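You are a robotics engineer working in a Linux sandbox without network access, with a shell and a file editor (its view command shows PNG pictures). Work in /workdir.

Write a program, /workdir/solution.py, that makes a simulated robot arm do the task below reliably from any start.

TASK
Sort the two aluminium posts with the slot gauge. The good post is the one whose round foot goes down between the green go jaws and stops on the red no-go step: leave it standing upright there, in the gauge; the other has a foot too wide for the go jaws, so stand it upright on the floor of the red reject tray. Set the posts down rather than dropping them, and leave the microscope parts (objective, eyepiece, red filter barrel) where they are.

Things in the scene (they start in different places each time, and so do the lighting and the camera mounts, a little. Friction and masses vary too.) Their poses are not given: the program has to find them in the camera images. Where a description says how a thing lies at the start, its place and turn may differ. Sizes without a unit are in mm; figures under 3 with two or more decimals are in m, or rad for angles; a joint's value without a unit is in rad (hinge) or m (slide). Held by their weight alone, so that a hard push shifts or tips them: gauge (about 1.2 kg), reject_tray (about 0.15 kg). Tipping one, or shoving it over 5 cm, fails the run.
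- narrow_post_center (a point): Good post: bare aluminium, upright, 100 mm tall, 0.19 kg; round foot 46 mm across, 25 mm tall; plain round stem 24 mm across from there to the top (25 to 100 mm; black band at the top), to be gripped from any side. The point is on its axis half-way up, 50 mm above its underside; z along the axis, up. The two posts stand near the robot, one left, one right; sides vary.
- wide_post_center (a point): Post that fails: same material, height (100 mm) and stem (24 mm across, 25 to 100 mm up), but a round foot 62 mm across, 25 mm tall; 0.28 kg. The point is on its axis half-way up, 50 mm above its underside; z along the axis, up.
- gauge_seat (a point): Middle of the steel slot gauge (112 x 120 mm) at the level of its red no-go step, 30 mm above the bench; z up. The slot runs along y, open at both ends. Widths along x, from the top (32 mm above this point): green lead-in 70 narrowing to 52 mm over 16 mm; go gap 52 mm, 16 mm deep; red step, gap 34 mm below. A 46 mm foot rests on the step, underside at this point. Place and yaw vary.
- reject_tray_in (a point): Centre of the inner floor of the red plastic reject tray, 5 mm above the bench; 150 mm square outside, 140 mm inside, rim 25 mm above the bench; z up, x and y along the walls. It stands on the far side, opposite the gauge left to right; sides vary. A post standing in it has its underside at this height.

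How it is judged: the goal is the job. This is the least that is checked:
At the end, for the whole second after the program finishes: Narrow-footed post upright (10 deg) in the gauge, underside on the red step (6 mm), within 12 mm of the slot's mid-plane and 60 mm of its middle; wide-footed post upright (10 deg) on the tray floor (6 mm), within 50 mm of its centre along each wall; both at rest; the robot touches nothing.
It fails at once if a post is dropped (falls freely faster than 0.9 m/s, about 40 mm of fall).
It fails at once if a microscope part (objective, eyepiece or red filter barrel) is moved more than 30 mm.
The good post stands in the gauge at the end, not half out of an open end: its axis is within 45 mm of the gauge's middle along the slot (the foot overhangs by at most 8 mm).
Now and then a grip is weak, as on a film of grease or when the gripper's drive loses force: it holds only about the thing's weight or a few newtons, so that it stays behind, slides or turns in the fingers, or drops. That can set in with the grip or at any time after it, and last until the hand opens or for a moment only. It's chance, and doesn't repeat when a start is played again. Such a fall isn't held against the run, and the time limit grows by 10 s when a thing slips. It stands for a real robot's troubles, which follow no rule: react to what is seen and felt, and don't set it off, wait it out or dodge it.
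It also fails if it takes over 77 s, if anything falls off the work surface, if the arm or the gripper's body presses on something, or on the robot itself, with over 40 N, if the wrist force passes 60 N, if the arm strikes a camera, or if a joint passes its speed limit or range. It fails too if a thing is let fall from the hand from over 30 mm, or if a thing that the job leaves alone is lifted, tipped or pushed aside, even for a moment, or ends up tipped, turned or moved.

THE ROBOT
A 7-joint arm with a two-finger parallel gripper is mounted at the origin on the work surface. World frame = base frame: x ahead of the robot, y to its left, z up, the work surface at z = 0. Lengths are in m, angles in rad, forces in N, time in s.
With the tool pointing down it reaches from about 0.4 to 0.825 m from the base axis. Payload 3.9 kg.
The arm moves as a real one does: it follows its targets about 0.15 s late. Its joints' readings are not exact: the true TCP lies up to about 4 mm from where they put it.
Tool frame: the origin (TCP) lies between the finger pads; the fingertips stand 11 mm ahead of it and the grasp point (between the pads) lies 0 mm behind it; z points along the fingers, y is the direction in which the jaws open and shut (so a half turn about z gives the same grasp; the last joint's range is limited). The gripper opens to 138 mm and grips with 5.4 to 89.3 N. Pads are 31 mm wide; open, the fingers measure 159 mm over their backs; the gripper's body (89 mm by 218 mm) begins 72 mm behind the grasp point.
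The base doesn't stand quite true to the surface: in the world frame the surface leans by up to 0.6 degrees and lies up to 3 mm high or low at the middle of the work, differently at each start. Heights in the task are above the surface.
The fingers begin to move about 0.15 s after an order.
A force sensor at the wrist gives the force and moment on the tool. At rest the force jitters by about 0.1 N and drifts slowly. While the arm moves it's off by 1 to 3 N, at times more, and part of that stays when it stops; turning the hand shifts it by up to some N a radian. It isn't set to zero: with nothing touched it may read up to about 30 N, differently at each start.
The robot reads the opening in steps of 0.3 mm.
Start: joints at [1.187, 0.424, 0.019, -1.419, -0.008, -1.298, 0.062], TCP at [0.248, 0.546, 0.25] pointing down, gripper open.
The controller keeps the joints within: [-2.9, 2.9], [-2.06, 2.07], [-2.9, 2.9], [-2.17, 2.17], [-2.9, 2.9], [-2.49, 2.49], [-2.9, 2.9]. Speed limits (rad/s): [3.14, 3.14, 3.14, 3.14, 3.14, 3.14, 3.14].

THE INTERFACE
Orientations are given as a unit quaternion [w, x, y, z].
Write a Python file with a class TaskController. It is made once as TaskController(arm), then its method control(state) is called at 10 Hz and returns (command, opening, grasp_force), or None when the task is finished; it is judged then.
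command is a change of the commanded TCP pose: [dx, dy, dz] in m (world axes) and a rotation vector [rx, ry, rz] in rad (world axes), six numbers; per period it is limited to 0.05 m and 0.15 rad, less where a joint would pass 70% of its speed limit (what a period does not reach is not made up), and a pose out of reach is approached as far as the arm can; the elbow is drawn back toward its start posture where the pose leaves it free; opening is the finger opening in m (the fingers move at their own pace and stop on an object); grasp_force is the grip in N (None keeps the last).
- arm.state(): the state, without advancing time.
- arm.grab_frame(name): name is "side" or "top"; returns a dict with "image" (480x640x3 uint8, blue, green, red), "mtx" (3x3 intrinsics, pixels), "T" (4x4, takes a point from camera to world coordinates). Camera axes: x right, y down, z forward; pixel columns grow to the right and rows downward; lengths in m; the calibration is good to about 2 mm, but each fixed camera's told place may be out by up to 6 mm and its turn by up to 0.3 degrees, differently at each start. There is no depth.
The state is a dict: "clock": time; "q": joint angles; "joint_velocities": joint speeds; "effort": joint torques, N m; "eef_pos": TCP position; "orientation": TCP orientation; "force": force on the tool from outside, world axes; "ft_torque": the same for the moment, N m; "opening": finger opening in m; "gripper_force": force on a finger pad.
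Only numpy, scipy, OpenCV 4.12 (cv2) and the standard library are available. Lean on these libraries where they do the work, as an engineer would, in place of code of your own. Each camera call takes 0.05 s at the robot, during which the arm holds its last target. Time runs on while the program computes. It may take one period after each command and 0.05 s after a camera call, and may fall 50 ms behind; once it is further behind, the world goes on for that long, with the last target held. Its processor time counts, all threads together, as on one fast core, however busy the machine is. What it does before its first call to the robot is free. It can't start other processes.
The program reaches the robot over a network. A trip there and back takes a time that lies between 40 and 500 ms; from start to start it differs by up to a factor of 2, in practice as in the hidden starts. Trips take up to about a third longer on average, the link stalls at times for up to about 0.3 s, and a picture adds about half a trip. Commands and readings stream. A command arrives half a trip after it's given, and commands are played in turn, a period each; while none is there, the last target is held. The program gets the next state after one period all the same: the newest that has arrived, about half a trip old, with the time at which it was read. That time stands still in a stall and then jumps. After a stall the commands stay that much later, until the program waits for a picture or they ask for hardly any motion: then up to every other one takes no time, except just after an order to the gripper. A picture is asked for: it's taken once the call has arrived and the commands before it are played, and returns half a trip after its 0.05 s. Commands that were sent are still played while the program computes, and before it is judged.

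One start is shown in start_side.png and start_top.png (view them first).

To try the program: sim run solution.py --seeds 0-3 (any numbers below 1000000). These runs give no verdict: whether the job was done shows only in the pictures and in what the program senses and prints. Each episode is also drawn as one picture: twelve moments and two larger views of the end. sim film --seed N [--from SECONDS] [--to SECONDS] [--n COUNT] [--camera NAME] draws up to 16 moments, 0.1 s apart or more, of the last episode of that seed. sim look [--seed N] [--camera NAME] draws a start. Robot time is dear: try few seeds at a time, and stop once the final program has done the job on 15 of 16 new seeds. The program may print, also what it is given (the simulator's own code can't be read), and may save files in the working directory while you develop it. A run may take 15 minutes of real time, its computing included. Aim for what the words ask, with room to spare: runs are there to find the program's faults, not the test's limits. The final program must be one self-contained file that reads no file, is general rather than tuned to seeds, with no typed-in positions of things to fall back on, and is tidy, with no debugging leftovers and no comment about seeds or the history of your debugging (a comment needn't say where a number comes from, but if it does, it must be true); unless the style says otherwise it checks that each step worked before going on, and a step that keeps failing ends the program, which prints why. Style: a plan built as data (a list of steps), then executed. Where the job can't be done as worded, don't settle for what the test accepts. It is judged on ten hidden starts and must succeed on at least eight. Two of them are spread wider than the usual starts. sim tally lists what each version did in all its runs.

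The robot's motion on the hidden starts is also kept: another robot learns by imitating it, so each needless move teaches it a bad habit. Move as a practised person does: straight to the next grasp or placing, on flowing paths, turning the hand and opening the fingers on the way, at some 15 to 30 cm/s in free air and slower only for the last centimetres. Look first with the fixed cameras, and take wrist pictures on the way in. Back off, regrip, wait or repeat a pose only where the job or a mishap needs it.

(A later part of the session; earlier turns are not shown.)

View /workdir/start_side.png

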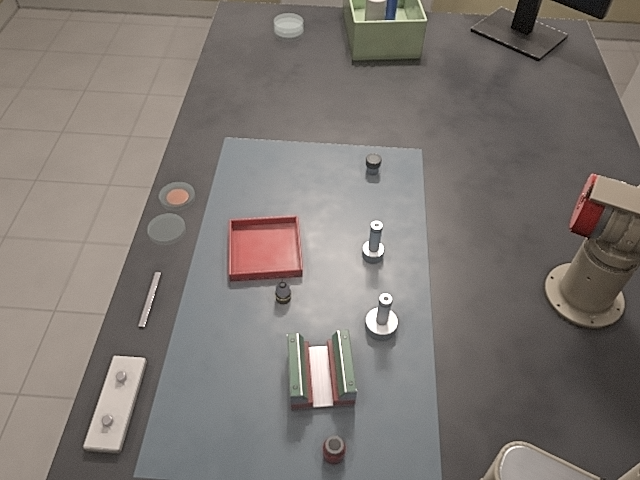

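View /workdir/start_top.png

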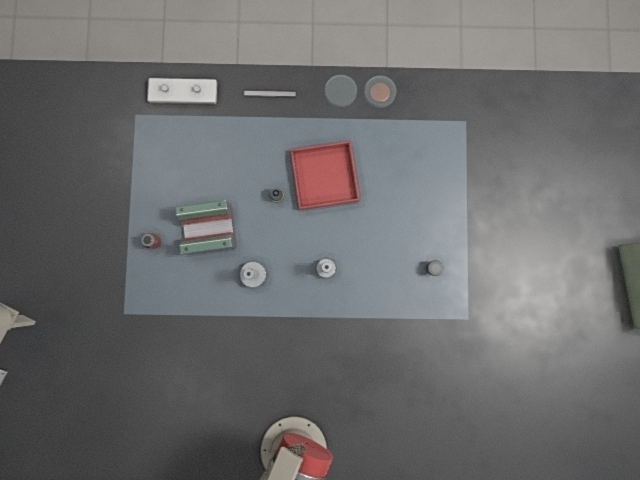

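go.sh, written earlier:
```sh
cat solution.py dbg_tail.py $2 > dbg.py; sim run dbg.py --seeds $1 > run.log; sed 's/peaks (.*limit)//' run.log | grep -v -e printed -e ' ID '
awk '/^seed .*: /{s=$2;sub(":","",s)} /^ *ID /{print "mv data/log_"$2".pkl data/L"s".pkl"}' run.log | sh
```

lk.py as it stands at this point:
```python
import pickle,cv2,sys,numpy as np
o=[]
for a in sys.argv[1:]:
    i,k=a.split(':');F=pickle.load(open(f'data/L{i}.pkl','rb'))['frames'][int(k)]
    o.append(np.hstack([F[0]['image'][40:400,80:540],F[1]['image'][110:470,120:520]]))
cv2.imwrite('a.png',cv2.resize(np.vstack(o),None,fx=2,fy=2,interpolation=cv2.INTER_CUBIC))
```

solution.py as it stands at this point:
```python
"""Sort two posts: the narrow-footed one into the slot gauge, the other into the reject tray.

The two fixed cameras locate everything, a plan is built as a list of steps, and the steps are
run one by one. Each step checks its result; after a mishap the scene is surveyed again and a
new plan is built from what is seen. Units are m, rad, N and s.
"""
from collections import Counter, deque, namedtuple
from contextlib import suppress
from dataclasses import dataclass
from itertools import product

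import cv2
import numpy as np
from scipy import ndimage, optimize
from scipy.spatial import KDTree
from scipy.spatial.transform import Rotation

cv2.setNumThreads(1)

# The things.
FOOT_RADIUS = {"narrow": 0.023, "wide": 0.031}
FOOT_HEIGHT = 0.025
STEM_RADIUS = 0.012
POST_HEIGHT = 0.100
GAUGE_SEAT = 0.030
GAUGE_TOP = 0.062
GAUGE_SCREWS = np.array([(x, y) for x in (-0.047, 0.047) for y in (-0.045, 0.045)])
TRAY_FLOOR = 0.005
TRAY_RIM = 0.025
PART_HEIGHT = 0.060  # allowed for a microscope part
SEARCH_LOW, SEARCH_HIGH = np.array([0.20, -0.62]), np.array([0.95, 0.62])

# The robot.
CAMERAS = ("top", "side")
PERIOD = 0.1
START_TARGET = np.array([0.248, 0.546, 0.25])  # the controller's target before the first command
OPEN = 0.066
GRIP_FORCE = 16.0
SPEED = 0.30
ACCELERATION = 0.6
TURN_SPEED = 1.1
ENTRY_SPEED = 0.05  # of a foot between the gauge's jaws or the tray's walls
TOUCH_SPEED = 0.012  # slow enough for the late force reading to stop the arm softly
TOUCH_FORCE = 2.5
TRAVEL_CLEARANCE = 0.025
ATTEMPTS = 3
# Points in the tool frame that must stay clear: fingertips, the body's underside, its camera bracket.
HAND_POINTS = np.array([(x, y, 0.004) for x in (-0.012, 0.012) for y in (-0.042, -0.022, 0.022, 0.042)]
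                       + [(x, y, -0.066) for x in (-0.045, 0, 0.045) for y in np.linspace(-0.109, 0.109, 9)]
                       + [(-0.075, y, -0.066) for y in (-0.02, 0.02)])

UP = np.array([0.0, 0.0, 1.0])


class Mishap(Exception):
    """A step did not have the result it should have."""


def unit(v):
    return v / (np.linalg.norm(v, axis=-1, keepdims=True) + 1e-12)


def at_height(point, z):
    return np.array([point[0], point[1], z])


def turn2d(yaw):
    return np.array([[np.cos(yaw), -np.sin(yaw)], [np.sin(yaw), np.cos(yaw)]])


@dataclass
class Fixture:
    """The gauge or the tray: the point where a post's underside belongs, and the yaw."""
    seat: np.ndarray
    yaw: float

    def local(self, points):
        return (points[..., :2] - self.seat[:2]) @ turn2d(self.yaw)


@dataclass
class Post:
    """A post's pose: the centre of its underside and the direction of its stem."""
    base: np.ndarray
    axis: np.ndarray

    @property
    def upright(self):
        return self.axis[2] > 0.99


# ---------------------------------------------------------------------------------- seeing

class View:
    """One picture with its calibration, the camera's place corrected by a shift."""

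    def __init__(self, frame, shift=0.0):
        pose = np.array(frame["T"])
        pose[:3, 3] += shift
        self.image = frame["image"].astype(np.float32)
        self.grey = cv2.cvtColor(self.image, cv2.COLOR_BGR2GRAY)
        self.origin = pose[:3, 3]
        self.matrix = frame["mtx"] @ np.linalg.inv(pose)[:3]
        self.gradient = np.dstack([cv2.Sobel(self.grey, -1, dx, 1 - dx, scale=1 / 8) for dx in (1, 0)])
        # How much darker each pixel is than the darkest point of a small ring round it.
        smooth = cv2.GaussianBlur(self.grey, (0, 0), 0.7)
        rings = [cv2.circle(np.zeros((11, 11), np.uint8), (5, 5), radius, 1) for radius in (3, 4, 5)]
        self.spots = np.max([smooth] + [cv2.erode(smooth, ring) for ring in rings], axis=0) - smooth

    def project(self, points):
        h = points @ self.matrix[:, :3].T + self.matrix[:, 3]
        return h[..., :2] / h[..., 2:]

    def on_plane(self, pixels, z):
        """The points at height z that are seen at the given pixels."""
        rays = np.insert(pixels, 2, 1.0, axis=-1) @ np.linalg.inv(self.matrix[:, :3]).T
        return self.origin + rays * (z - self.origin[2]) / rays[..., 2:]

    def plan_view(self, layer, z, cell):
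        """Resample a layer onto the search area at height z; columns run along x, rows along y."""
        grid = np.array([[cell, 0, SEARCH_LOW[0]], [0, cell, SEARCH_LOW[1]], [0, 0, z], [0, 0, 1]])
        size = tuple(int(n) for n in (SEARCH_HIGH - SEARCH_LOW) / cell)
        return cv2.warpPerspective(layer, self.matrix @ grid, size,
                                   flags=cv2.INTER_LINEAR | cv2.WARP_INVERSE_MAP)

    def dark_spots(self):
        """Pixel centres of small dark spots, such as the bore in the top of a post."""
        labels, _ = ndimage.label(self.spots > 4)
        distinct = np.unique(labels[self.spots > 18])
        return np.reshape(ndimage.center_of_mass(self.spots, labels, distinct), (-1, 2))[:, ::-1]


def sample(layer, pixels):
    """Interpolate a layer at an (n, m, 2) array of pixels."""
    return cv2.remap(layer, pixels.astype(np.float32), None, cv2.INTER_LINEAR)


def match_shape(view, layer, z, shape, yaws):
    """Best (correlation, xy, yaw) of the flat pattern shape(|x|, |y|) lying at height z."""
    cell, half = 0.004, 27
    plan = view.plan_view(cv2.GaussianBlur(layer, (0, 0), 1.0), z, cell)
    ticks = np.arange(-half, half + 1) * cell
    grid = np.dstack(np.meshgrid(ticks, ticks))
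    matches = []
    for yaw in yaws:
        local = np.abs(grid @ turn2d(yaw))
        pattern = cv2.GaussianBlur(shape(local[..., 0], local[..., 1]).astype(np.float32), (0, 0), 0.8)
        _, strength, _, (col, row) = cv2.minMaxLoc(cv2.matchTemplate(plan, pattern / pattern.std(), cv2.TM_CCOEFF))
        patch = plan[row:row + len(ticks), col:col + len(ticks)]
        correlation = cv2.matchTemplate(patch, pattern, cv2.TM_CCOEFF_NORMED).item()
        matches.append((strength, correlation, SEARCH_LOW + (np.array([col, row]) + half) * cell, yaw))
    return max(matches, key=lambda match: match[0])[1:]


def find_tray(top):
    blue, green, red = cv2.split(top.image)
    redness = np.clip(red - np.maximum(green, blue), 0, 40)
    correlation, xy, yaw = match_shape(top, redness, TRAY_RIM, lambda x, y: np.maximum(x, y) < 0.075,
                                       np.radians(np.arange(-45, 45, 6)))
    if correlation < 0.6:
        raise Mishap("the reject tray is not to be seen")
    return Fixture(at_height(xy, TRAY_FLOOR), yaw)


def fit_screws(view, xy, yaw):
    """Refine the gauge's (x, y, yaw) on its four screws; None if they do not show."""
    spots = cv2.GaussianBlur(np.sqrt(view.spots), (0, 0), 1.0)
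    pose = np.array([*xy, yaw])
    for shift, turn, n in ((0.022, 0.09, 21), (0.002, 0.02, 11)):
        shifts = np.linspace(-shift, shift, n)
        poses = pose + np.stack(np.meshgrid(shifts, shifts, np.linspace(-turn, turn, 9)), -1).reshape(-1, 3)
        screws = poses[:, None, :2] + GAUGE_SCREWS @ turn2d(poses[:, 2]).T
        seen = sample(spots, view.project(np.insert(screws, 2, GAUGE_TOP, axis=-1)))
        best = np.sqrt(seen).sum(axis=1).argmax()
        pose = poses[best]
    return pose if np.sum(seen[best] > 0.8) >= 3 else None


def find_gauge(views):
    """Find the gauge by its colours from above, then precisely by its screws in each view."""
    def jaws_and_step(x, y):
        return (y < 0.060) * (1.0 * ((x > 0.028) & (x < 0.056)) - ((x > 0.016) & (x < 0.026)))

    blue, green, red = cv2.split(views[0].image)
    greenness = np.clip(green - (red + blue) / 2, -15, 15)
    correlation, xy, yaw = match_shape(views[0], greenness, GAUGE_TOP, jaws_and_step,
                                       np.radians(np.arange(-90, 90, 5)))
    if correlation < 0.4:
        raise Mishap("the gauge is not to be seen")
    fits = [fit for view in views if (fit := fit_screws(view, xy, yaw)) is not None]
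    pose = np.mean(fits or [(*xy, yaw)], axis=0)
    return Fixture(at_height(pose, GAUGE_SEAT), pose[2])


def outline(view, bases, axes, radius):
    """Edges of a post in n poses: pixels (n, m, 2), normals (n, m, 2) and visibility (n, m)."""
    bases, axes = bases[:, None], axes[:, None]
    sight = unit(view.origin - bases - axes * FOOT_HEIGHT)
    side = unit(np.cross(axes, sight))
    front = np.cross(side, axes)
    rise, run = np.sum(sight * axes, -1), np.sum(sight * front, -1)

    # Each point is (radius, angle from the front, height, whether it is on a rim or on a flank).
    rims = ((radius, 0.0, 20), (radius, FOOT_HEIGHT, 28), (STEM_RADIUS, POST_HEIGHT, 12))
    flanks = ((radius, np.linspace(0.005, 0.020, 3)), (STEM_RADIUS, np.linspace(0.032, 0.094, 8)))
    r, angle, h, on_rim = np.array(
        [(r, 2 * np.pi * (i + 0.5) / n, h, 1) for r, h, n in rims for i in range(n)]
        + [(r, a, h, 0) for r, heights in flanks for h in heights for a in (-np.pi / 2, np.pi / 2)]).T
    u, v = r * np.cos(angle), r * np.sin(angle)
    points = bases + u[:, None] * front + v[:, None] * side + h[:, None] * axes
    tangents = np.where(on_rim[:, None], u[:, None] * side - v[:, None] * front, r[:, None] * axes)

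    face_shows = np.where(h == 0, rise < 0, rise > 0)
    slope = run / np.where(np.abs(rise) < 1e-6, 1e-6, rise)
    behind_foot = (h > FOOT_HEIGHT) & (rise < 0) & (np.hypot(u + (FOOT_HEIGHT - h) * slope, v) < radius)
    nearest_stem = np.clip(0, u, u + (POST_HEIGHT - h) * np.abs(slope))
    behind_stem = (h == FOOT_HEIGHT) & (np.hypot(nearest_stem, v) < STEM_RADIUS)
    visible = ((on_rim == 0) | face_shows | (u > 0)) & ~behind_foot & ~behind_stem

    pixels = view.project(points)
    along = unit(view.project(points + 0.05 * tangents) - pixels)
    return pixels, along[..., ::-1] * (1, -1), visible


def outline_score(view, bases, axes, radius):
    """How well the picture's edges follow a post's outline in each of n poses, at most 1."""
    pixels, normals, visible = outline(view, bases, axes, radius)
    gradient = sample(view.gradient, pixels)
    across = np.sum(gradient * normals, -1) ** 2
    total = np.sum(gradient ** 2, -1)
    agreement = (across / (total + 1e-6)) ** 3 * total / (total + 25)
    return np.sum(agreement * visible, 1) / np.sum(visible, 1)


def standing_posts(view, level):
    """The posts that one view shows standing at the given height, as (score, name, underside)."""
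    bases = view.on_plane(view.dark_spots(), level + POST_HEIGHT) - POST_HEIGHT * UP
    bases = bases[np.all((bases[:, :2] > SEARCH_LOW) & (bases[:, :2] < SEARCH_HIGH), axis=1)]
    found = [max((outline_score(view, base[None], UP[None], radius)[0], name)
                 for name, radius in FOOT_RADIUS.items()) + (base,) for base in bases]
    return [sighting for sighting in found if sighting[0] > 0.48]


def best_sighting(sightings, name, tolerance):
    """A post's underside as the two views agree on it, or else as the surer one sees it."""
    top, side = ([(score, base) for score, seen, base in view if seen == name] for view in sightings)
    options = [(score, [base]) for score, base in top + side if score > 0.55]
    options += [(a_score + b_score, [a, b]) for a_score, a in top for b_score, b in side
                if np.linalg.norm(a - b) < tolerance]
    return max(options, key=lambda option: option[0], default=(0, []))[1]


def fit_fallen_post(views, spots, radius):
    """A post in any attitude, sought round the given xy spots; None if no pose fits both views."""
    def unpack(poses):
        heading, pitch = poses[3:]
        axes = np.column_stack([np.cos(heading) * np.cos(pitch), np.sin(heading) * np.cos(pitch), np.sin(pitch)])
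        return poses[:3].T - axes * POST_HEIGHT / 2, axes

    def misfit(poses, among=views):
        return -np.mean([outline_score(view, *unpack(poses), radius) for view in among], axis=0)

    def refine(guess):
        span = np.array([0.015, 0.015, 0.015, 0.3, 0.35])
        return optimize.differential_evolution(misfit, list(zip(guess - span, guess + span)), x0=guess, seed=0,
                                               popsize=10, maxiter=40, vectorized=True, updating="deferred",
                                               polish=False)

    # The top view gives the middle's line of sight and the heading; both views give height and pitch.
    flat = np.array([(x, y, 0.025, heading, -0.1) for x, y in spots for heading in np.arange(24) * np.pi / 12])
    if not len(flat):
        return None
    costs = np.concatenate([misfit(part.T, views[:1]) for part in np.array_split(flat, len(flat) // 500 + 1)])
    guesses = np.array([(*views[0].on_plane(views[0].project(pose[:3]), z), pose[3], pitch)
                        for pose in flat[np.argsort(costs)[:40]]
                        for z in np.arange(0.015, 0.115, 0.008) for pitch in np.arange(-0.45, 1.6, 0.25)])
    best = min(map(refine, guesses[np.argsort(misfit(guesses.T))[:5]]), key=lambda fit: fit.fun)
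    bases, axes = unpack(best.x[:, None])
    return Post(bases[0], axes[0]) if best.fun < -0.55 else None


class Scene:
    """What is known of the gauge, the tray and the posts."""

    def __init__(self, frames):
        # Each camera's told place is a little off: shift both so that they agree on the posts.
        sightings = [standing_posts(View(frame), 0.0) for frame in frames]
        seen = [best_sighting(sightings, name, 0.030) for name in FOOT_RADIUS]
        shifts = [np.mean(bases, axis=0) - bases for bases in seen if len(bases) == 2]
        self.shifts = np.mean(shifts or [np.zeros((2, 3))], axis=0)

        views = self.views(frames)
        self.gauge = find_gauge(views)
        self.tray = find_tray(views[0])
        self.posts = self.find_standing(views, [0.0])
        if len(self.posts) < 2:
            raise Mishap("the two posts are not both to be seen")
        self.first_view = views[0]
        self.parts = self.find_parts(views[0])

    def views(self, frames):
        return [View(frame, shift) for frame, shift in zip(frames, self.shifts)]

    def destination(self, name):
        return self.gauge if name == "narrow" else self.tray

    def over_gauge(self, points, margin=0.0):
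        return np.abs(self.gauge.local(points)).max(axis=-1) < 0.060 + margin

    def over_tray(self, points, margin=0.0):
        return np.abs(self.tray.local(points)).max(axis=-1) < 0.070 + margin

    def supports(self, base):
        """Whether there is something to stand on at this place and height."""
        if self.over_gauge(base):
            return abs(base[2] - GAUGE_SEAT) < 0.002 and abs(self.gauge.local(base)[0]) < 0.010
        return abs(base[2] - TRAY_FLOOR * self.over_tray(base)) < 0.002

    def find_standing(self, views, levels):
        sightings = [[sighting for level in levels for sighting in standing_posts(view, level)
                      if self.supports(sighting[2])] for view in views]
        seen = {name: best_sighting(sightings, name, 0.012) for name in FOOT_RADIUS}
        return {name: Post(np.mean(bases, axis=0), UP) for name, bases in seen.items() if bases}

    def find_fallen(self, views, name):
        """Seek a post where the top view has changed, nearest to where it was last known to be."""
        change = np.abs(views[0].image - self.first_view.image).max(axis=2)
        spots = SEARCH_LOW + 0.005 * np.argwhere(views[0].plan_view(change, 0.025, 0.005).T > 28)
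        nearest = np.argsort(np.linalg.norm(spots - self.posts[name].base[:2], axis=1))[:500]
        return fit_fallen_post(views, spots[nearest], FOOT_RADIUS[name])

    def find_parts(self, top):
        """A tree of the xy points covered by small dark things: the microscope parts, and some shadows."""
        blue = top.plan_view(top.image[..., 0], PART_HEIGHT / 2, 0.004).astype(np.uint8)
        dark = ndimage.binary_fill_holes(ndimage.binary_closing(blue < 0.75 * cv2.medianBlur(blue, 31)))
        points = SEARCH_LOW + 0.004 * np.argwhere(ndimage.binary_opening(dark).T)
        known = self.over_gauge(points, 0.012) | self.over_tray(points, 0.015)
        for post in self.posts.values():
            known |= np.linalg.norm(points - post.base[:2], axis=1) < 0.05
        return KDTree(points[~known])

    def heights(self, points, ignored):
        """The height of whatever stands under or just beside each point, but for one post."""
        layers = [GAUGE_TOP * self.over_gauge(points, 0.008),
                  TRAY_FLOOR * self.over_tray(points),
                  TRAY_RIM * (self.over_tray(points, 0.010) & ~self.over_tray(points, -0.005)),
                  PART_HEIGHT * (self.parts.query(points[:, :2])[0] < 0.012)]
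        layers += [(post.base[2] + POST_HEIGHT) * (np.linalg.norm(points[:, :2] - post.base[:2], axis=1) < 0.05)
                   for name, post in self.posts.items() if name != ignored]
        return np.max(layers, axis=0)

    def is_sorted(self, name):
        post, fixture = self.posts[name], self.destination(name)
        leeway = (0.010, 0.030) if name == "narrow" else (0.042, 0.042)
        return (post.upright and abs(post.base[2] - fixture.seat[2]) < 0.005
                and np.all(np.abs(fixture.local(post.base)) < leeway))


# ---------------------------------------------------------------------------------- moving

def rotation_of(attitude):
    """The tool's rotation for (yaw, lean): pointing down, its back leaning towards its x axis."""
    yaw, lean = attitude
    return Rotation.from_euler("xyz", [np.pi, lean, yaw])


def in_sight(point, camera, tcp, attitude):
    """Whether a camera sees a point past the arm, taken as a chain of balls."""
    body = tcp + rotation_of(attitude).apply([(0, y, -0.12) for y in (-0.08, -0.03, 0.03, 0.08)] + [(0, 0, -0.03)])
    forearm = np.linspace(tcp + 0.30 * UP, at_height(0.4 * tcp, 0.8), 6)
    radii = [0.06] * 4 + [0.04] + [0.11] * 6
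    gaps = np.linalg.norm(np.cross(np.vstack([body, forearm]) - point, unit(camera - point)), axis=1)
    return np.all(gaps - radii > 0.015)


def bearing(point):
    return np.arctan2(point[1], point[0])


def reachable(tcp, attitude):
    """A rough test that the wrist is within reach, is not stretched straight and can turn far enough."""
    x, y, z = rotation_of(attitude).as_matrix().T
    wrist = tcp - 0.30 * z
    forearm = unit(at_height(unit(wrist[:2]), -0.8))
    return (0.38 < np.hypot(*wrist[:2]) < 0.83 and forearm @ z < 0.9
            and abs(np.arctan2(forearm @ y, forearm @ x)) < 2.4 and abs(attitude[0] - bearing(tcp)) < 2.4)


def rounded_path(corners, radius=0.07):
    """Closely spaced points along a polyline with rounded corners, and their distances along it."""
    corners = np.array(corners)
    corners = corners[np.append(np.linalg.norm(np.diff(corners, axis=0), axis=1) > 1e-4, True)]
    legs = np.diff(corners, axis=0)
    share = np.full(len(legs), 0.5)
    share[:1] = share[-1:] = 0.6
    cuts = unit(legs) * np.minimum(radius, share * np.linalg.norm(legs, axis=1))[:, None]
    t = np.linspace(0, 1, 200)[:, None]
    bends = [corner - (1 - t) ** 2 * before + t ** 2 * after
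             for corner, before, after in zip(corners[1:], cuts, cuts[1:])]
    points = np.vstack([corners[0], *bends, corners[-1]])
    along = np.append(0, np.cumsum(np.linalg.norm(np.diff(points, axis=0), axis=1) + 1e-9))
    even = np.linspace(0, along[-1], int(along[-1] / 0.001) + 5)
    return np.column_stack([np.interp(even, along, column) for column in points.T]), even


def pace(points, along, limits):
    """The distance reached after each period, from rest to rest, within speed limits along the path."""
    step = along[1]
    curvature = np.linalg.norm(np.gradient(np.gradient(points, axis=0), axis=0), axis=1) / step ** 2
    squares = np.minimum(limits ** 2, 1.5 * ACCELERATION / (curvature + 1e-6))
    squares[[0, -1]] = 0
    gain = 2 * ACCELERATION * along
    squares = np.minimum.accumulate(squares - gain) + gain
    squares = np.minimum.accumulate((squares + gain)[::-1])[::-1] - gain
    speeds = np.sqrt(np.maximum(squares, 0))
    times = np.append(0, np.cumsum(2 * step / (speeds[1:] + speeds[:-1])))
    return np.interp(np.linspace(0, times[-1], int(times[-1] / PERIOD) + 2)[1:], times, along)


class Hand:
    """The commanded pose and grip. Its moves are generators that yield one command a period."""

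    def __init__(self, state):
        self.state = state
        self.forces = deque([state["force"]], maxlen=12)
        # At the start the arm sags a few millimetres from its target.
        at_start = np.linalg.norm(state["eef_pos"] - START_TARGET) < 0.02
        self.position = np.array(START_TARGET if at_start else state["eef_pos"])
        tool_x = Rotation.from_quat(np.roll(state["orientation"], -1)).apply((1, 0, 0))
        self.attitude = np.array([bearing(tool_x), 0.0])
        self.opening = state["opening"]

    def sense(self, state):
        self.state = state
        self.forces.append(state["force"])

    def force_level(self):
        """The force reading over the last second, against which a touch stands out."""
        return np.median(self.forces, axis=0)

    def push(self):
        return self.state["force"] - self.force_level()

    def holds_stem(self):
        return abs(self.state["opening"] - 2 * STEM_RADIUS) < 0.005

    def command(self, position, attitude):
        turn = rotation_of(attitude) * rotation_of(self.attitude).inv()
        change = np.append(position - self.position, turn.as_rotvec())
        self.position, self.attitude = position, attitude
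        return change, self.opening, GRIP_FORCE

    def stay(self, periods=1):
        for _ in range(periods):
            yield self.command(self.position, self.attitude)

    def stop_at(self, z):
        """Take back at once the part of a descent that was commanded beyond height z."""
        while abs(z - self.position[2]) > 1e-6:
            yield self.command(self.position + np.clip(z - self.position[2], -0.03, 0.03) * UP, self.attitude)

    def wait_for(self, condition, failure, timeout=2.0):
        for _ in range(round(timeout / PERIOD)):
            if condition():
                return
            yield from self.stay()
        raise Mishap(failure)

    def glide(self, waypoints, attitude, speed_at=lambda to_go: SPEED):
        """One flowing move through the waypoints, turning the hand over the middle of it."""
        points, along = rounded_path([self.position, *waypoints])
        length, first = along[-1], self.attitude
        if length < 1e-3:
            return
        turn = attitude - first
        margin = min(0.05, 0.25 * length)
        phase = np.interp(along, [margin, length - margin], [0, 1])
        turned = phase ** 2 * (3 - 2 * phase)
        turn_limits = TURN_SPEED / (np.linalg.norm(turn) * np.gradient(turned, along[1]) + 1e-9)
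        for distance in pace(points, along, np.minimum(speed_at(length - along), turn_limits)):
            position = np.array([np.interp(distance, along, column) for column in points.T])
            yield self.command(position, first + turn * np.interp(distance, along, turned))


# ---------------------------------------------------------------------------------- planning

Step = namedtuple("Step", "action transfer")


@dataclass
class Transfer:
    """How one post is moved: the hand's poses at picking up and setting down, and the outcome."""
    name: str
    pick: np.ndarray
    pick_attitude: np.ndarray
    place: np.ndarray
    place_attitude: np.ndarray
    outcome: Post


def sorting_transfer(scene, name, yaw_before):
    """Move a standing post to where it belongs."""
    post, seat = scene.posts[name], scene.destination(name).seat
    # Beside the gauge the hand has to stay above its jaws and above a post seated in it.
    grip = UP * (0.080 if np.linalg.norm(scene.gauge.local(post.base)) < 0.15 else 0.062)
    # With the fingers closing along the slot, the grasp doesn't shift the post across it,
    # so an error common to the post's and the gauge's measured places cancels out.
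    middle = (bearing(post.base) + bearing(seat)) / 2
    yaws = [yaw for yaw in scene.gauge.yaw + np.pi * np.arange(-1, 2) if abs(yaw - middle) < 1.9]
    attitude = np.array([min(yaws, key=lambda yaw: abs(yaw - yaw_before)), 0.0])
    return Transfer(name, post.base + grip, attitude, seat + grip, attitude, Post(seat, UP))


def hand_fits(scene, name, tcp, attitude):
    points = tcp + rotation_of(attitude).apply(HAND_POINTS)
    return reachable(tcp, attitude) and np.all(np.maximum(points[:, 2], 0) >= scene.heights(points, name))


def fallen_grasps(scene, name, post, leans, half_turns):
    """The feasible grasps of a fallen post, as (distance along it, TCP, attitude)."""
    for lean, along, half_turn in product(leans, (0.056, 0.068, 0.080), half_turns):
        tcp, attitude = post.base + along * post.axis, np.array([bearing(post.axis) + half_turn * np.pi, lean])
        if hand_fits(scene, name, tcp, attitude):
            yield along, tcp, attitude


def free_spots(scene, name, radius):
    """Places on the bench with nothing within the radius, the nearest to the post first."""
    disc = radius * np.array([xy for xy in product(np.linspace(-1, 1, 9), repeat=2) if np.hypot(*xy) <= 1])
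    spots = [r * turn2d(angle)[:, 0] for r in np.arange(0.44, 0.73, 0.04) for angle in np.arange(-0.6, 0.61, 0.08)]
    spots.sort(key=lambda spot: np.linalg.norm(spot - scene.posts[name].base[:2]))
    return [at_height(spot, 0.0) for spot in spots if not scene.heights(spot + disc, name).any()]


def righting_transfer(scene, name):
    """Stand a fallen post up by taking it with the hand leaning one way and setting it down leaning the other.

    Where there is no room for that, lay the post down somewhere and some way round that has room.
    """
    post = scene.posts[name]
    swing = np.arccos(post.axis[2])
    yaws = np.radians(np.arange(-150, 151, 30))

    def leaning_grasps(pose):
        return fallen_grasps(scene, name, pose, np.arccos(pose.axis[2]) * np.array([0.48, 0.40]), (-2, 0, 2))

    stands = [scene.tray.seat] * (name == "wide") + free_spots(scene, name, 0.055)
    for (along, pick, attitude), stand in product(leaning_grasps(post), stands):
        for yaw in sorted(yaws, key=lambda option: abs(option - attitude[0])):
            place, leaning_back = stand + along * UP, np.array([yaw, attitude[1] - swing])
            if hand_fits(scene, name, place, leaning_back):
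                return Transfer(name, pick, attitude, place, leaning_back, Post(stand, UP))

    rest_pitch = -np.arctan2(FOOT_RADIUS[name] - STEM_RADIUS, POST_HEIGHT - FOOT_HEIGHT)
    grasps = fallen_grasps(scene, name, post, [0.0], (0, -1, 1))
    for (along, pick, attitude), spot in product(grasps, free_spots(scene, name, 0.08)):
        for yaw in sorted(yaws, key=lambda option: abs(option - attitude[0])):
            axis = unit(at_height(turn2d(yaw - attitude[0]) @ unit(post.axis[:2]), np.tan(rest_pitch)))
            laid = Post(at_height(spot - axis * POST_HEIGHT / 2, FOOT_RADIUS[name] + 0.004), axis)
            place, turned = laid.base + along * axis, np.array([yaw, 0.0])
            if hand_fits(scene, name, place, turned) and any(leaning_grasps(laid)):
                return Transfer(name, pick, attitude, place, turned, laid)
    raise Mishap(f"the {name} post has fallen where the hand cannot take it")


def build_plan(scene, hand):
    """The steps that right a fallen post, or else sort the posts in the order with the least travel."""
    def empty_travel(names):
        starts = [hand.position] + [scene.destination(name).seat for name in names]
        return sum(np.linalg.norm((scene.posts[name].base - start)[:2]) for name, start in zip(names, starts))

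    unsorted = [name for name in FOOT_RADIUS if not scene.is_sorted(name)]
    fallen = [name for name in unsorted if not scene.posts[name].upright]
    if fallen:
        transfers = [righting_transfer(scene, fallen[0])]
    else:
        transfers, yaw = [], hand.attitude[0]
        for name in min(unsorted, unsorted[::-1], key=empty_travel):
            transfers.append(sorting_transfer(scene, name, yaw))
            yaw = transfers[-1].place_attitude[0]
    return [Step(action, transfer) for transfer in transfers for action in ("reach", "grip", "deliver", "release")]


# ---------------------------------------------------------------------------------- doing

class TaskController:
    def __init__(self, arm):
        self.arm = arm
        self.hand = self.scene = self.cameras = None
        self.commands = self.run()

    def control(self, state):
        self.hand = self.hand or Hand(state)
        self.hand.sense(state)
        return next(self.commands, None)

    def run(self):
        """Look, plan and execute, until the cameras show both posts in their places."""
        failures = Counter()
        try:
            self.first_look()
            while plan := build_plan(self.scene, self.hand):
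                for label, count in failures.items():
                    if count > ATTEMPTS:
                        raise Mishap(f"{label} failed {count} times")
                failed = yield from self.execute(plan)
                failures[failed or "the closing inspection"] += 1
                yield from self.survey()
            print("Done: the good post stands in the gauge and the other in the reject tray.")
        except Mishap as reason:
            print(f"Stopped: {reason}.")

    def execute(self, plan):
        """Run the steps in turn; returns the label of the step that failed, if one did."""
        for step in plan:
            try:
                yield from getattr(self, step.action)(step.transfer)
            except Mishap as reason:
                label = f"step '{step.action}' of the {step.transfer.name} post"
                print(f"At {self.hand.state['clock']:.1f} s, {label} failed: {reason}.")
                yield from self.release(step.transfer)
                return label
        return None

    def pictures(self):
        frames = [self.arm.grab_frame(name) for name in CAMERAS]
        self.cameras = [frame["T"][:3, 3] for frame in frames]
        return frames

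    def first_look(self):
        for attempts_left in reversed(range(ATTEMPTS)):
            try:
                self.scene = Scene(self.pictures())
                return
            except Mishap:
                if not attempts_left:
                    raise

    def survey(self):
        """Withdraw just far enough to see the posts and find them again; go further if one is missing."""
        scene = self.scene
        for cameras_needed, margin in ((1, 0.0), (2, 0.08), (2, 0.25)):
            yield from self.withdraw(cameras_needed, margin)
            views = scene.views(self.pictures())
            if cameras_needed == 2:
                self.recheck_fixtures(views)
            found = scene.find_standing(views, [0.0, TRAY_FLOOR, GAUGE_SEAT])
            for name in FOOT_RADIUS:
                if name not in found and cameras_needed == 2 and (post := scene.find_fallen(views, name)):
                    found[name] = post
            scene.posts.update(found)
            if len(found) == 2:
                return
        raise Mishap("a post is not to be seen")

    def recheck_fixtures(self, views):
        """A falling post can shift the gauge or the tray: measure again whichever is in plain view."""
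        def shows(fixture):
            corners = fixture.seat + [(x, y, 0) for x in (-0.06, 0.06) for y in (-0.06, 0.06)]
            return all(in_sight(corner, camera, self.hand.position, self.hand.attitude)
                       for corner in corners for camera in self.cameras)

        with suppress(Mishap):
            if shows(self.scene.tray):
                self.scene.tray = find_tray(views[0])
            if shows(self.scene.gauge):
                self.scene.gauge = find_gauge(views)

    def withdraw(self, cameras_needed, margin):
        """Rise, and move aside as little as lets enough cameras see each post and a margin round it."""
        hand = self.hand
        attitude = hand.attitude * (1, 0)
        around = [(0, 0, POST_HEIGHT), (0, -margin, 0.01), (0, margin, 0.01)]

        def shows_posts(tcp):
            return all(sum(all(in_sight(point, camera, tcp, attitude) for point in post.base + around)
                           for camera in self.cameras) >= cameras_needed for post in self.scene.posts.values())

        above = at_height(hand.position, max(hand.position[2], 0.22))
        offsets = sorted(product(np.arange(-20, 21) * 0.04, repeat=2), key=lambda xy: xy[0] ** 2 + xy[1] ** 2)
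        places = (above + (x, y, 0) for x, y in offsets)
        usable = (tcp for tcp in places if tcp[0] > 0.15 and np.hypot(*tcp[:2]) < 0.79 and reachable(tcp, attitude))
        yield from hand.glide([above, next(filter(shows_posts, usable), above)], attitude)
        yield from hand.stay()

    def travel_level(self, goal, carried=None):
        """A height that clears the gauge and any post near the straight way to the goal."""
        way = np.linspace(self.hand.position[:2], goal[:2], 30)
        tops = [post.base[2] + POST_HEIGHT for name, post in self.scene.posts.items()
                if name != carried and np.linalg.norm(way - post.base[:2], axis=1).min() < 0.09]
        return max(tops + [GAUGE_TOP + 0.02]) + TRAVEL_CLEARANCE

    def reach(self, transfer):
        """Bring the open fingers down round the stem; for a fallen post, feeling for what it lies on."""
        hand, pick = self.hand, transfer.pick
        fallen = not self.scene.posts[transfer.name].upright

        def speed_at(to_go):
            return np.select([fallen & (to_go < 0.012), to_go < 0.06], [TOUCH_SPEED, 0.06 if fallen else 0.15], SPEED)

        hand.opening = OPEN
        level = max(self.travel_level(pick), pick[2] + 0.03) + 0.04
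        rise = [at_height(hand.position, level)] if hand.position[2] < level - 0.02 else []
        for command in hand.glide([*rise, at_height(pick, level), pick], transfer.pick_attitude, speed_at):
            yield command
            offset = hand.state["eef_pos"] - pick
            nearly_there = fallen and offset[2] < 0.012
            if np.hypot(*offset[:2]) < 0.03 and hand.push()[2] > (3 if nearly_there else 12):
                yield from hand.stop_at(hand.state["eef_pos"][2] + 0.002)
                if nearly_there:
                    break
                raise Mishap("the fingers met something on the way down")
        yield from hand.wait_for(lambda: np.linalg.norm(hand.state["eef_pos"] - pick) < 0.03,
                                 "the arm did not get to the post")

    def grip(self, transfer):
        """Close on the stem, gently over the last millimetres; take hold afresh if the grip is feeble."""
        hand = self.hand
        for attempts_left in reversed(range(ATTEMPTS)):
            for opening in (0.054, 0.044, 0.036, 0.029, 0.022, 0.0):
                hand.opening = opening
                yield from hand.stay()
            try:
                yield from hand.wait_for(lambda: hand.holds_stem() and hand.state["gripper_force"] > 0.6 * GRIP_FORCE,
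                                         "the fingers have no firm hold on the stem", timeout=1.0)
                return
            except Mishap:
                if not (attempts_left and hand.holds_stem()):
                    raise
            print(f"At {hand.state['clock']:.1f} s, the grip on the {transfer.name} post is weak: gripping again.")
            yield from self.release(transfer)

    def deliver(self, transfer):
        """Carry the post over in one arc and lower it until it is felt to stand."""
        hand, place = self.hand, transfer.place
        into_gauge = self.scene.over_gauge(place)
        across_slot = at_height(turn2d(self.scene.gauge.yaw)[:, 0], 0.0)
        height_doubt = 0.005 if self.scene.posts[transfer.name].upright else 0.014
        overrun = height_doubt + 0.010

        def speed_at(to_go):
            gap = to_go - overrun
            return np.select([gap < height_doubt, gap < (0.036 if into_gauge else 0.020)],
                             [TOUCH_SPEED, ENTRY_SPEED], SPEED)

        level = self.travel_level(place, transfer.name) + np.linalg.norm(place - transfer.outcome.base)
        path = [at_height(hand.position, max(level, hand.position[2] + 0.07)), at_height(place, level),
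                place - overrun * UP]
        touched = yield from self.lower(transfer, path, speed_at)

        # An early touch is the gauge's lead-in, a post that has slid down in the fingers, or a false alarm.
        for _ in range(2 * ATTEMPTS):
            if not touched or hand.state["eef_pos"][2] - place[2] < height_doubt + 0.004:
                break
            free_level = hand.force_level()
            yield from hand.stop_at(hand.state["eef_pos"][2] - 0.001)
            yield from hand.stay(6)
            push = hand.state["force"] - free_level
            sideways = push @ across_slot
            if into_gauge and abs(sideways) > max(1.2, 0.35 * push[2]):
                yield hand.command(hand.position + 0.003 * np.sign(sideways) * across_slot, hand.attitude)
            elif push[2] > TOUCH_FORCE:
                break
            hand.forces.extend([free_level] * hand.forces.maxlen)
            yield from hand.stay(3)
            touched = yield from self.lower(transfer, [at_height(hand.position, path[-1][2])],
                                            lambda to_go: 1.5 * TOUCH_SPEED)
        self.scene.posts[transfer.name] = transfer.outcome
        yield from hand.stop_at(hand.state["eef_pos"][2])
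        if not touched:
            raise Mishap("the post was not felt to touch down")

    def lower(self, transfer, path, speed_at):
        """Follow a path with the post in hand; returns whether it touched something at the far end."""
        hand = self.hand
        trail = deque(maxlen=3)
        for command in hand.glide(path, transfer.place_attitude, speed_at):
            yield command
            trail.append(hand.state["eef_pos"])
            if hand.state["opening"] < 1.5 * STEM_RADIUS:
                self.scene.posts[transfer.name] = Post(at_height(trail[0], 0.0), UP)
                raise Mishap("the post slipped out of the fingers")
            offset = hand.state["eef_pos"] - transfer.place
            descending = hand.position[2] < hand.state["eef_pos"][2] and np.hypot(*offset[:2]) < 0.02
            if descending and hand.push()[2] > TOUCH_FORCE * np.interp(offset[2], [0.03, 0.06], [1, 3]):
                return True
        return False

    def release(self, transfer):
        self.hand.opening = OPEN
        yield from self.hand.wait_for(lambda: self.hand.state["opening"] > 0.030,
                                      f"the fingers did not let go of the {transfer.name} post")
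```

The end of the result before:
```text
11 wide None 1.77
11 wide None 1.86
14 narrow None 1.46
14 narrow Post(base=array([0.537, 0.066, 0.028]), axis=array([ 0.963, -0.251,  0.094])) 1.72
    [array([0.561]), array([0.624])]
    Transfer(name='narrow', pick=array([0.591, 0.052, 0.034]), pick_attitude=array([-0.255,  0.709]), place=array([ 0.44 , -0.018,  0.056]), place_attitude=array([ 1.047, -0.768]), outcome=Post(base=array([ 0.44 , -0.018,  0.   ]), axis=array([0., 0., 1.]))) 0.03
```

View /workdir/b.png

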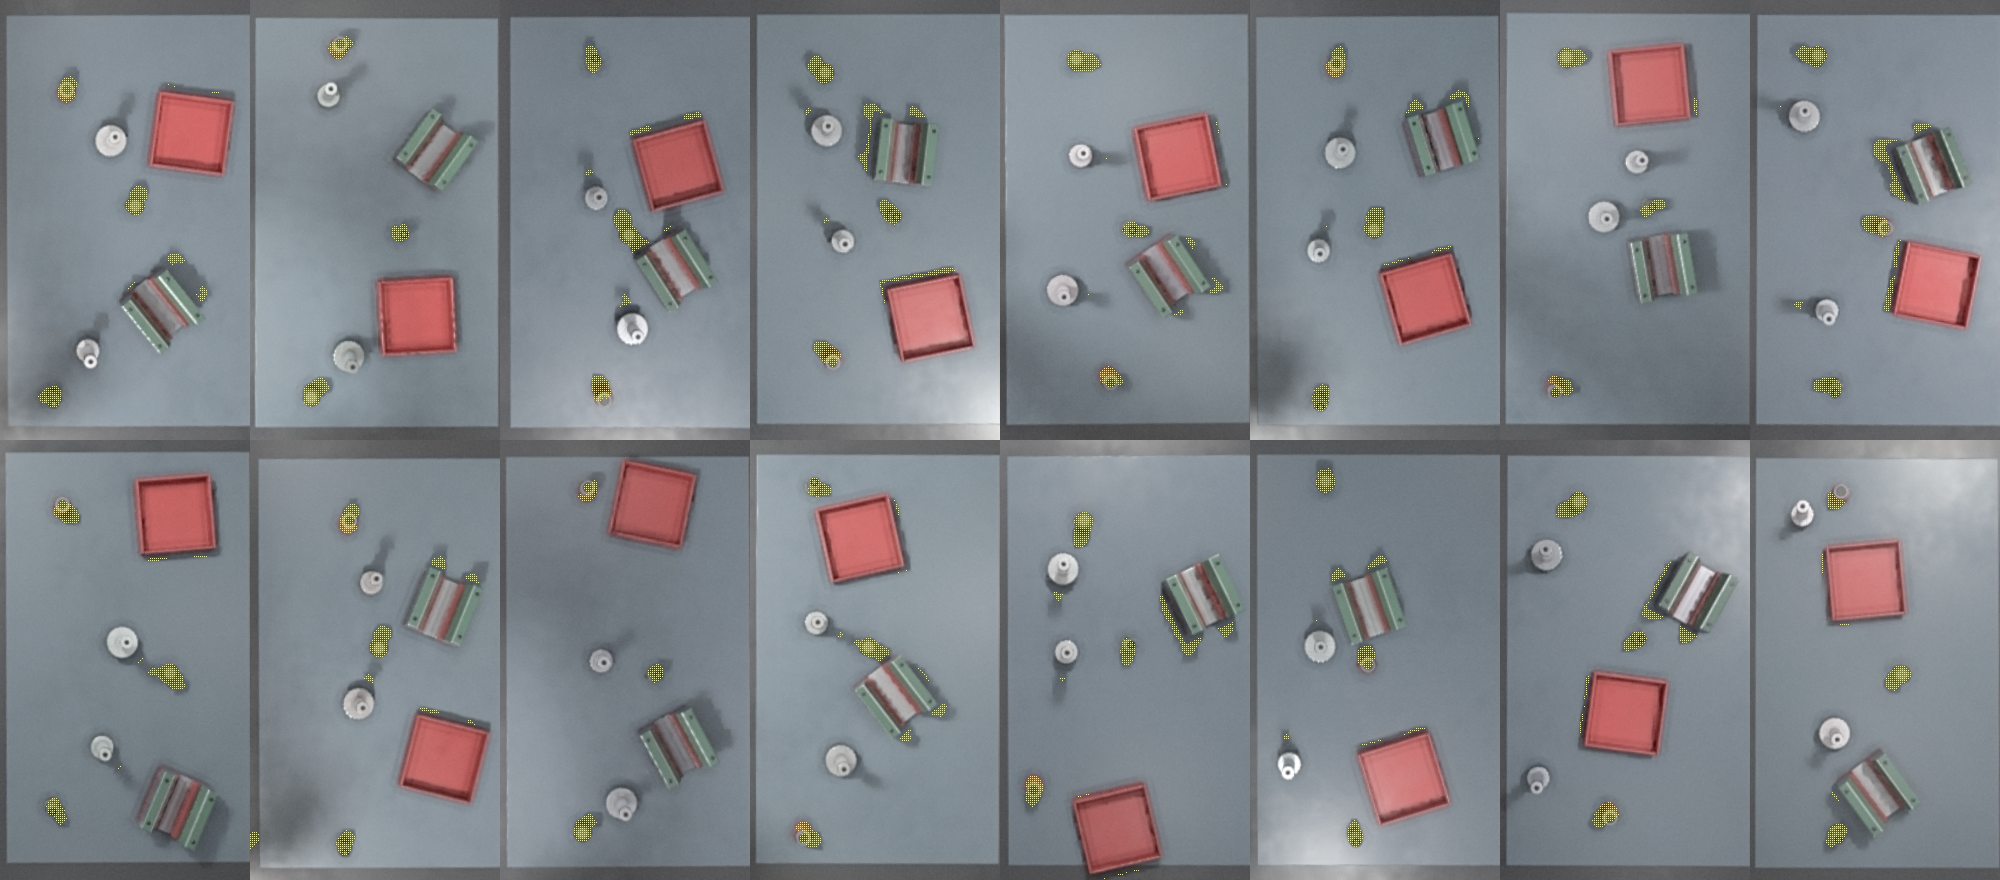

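```bash
cd /workdir; cat > ed.py <<'E'
s=open('solution.py').read()
def rep(a,b):
    global s
    assert s.count(a)==1,a
    s=s.replace(a,b); open('solution.py','w').write(s)
def between(a,b,new):
    global s
    i=s.index(a); j=s.index(b,i) if b else len(s)
    s=s[:i]+new+s[j:]; open('solution.py','w').write(s)
E
python3 - <<'E'
from ed import *
between('        points = SEARCH_LOW + 0.004','    def heights','''        points = SEARCH_LOW + 0.004 * np.dstack(np.indices(dark.shape)[::-1])
        dark &= ~self.over_gauge(points, 0.012) & ~self.over_tray(points, 0.015)
        for post in self.posts.values():
            dark &= np.linalg.norm(points - post.base[:2], axis=-1) > 0.05
        return KDTree(points[ndimage.binary_opening(dark, iterations=2)])

''')
E
cat > t4.py <<'E'
import pickle,sys
exec(open('solution.py').read().replace('if best.fun < -0.55','if print(best.fun) or 1').replace('if best.fun < -0.45','if print(best.fun) or 1'))
o=[]
for i,n in((11,'wide'),(14,'narrow')):
    L=pickle.load(open(f'data/L{i}.pkl','rb'));S=Scene(L['frames'][0]);row=[]
    for F in L['frames'][1:]:
        V=S.views(F);p=S.find_fallen(V,n);print(p)
        for v in V:
            im=cv2.resize(v.image,None,fx=5,fy=5,interpolation=cv2.INTER_CUBIC);px,_,vis=outline(v,p.base[None],p.axis[None],FOOT_RADIUS[n])
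            for q in px[vis]: cv2.circle(im,tuple((q*5+2).astype(int)),2,(0,255,0),-1)
            x,y=(v.project(p.base+.05*p.axis)*5).astype(int);row.append(im[y-220:y+220,x-220:x+220])
    o.append(np.hstack(row))
cv2.imwrite('a.png',np.clip(np.vstack(o),0,255).astype(np.uint8))
E
python3 t4.py
```

View /workdir/a.png

```text
-0.5068856858349939
Post(base=array([0.44743477, 0.14344091, 0.03791076]), axis=array([-0.9441804 , -0.17876703, -0.27670512]))
-0.5009149218936912
Post(base=array([0.44658292, 0.14254817, 0.03788733]), axis=array([-0.95118034, -0.21197356, -0.22432826]))
-0.4114044964165035
Post(base=array([0.45262104, 0.07377175, 0.02246049]), axis=array([0.11717102, 0.98619753, 0.11698457]))
-0.5926987960964429
Post(base=array([0.53681148, 0.06589077, 0.02829363]), axis=array([ 0.96325871, -0.25145508,  0.09435569]))
```

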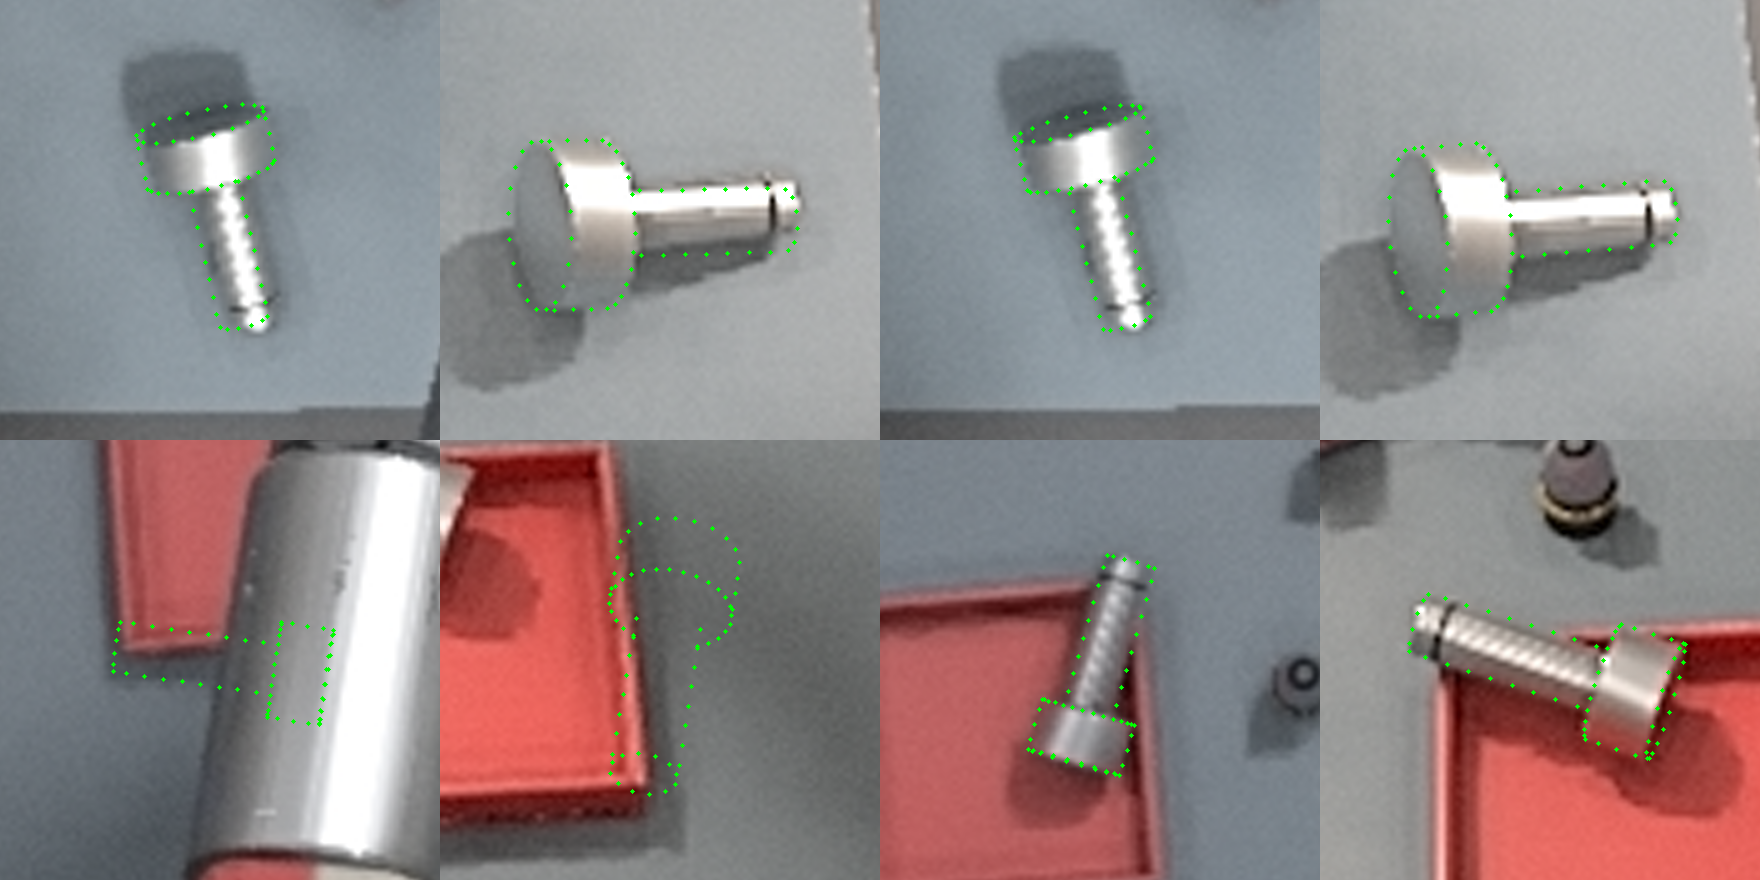

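```bash
cd /workdir; sed -i 's/best.fun < -0.55/best.fun < -0.45/' solution.py
cat >> dbg_tail.py <<'E'
_rt=righting_transfer
def righting_transfer(s,n):
    np.set_printoptions(precision=3,suppress=True); print('  fallen',s.posts[n]); t=_rt(s,n); print('  ',t.pick,t.pick_attitude,t.place,t.place_attitude); return t
E
cat > inj2.py <<'E'

_st=sorting_transfer
def sorting_transfer(s,n,y):
    t=_st(s,n,y)
    if n=='narrow': t.place=t.place+0.007*at_height(turn2d(s.gauge.yaw)[:,0],0)*(1 if s.gauge.yaw>0 else -1)
    return t
E
sh go.sh 11 inj.py; sh go.sh 14 inj.py; sh go.sh 0-1 inj2.py
```

```text
seed 11: ran (11.22 s, 1.11 s of it while the program computed)
  : {'wrist_N': 5.8, 'joint_speed': 0.22}
    At 5.8 s, step 'deliver' of the wide post failed: the post slipped out of the fingers.
      fallen Post(base=array([0.541, 0.027, 0.007]), axis=array([0.494, 0.861, 0.117]))
    Stopped: the wide post has fallen where the hand cannot take it.
    looks 3 {'narrow': [-47.6, -208.1], 'wide': [-49.6, 266.8]}
seed 11 drawn, picture: /workdir/pics/film_33_11.png
1 run
seed 14: ran (50.21 s, 2.42 s of it while the program computed)
  : {'wrist_N': 31.24, 'joint_speed': 0.74}
    At 5.1 s, step 'deliver' of the narrow post failed: the post slipped out of the fingers.
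      fallen Post(base=array([0.529, 0.079, 0.031]), axis=array([0.998, 0.058, 0.032]))
       [0.585 0.082 0.033] [0.058 0.   ] [ 0.443 -0.053  0.019] [0. 0.]
      narrow t 16.8 off [ 0.4  0.3 12.1] push [-0.1  0.3 19.9]
      fallen Post(base=array([ 0.383, -0.051,  0.028]), axis=array([ 0.993,  0.067, -0.093]))
       [ 0.439 -0.047  0.023] [0.067 0.798] [ 0.437 -0.053  0.056] [ 1.047 -0.865]
      narrow t 31.1 off [-0.8  2.5  3.2] push [-2.2 -1.4 11.4]
      narrow t 39.4 off [-1.4  1.5  5.4] push [-0.3  0.2  7.3]
      wide t 46.6 off [-1.6  1.5  2.8] push [-0.6 -0.   8.2]
    Done: the good post stands in the gauge and the other in the reject tray.
    looks 7 {'narrow': [1.3, 2.7], 'wide': [-1.4, 3.4]}
seed 14 drawn, picture: /workdir/pics/film_34_14.png
1 run
seed 0: ran (17.56 s, 0.17 s of it while the program computed)
  : {'wrist_N': 14.28, 'joint_speed': 0.26}
      narrow t 7.5 off [ 0.5  0.2 -3.6] push [-0.6 -0.2 10.2]
      wide t 14.1 off [ 0.   0.4 -0.1] push [-0.2  0.5  5. ]
    Done: the good post stands in the gauge and the other in the reject tray.
    looks 2 {'narrow': [-5.5, 1.1], 'wide': [1.2, 1.9]}
seed 1: ran (17.46 s, 0.2 s of it while the program computed)
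  : {'wrist_N': 15.6, 'joint_speed': 0.19}
      wide t 6.5 off [ 0.3  0.8 -2.1] push [-2.2 -0.1 12.7]
      narrow t 14.0 off [ 0.1  0.1 -1.6] push [-2.5 -0.5  9.8]
    Done: the good post stands in the gauge and the other in the reject tray.
    looks 2 {'narrow': [6.3, 6.8], 'wide': [-2.4, 3.4]}
seed 0 drawn, picture: /workdir/pics/film_36_0.png
seed 1 drawn, picture: /workdir/pics/film_36_1.png
2 run
```

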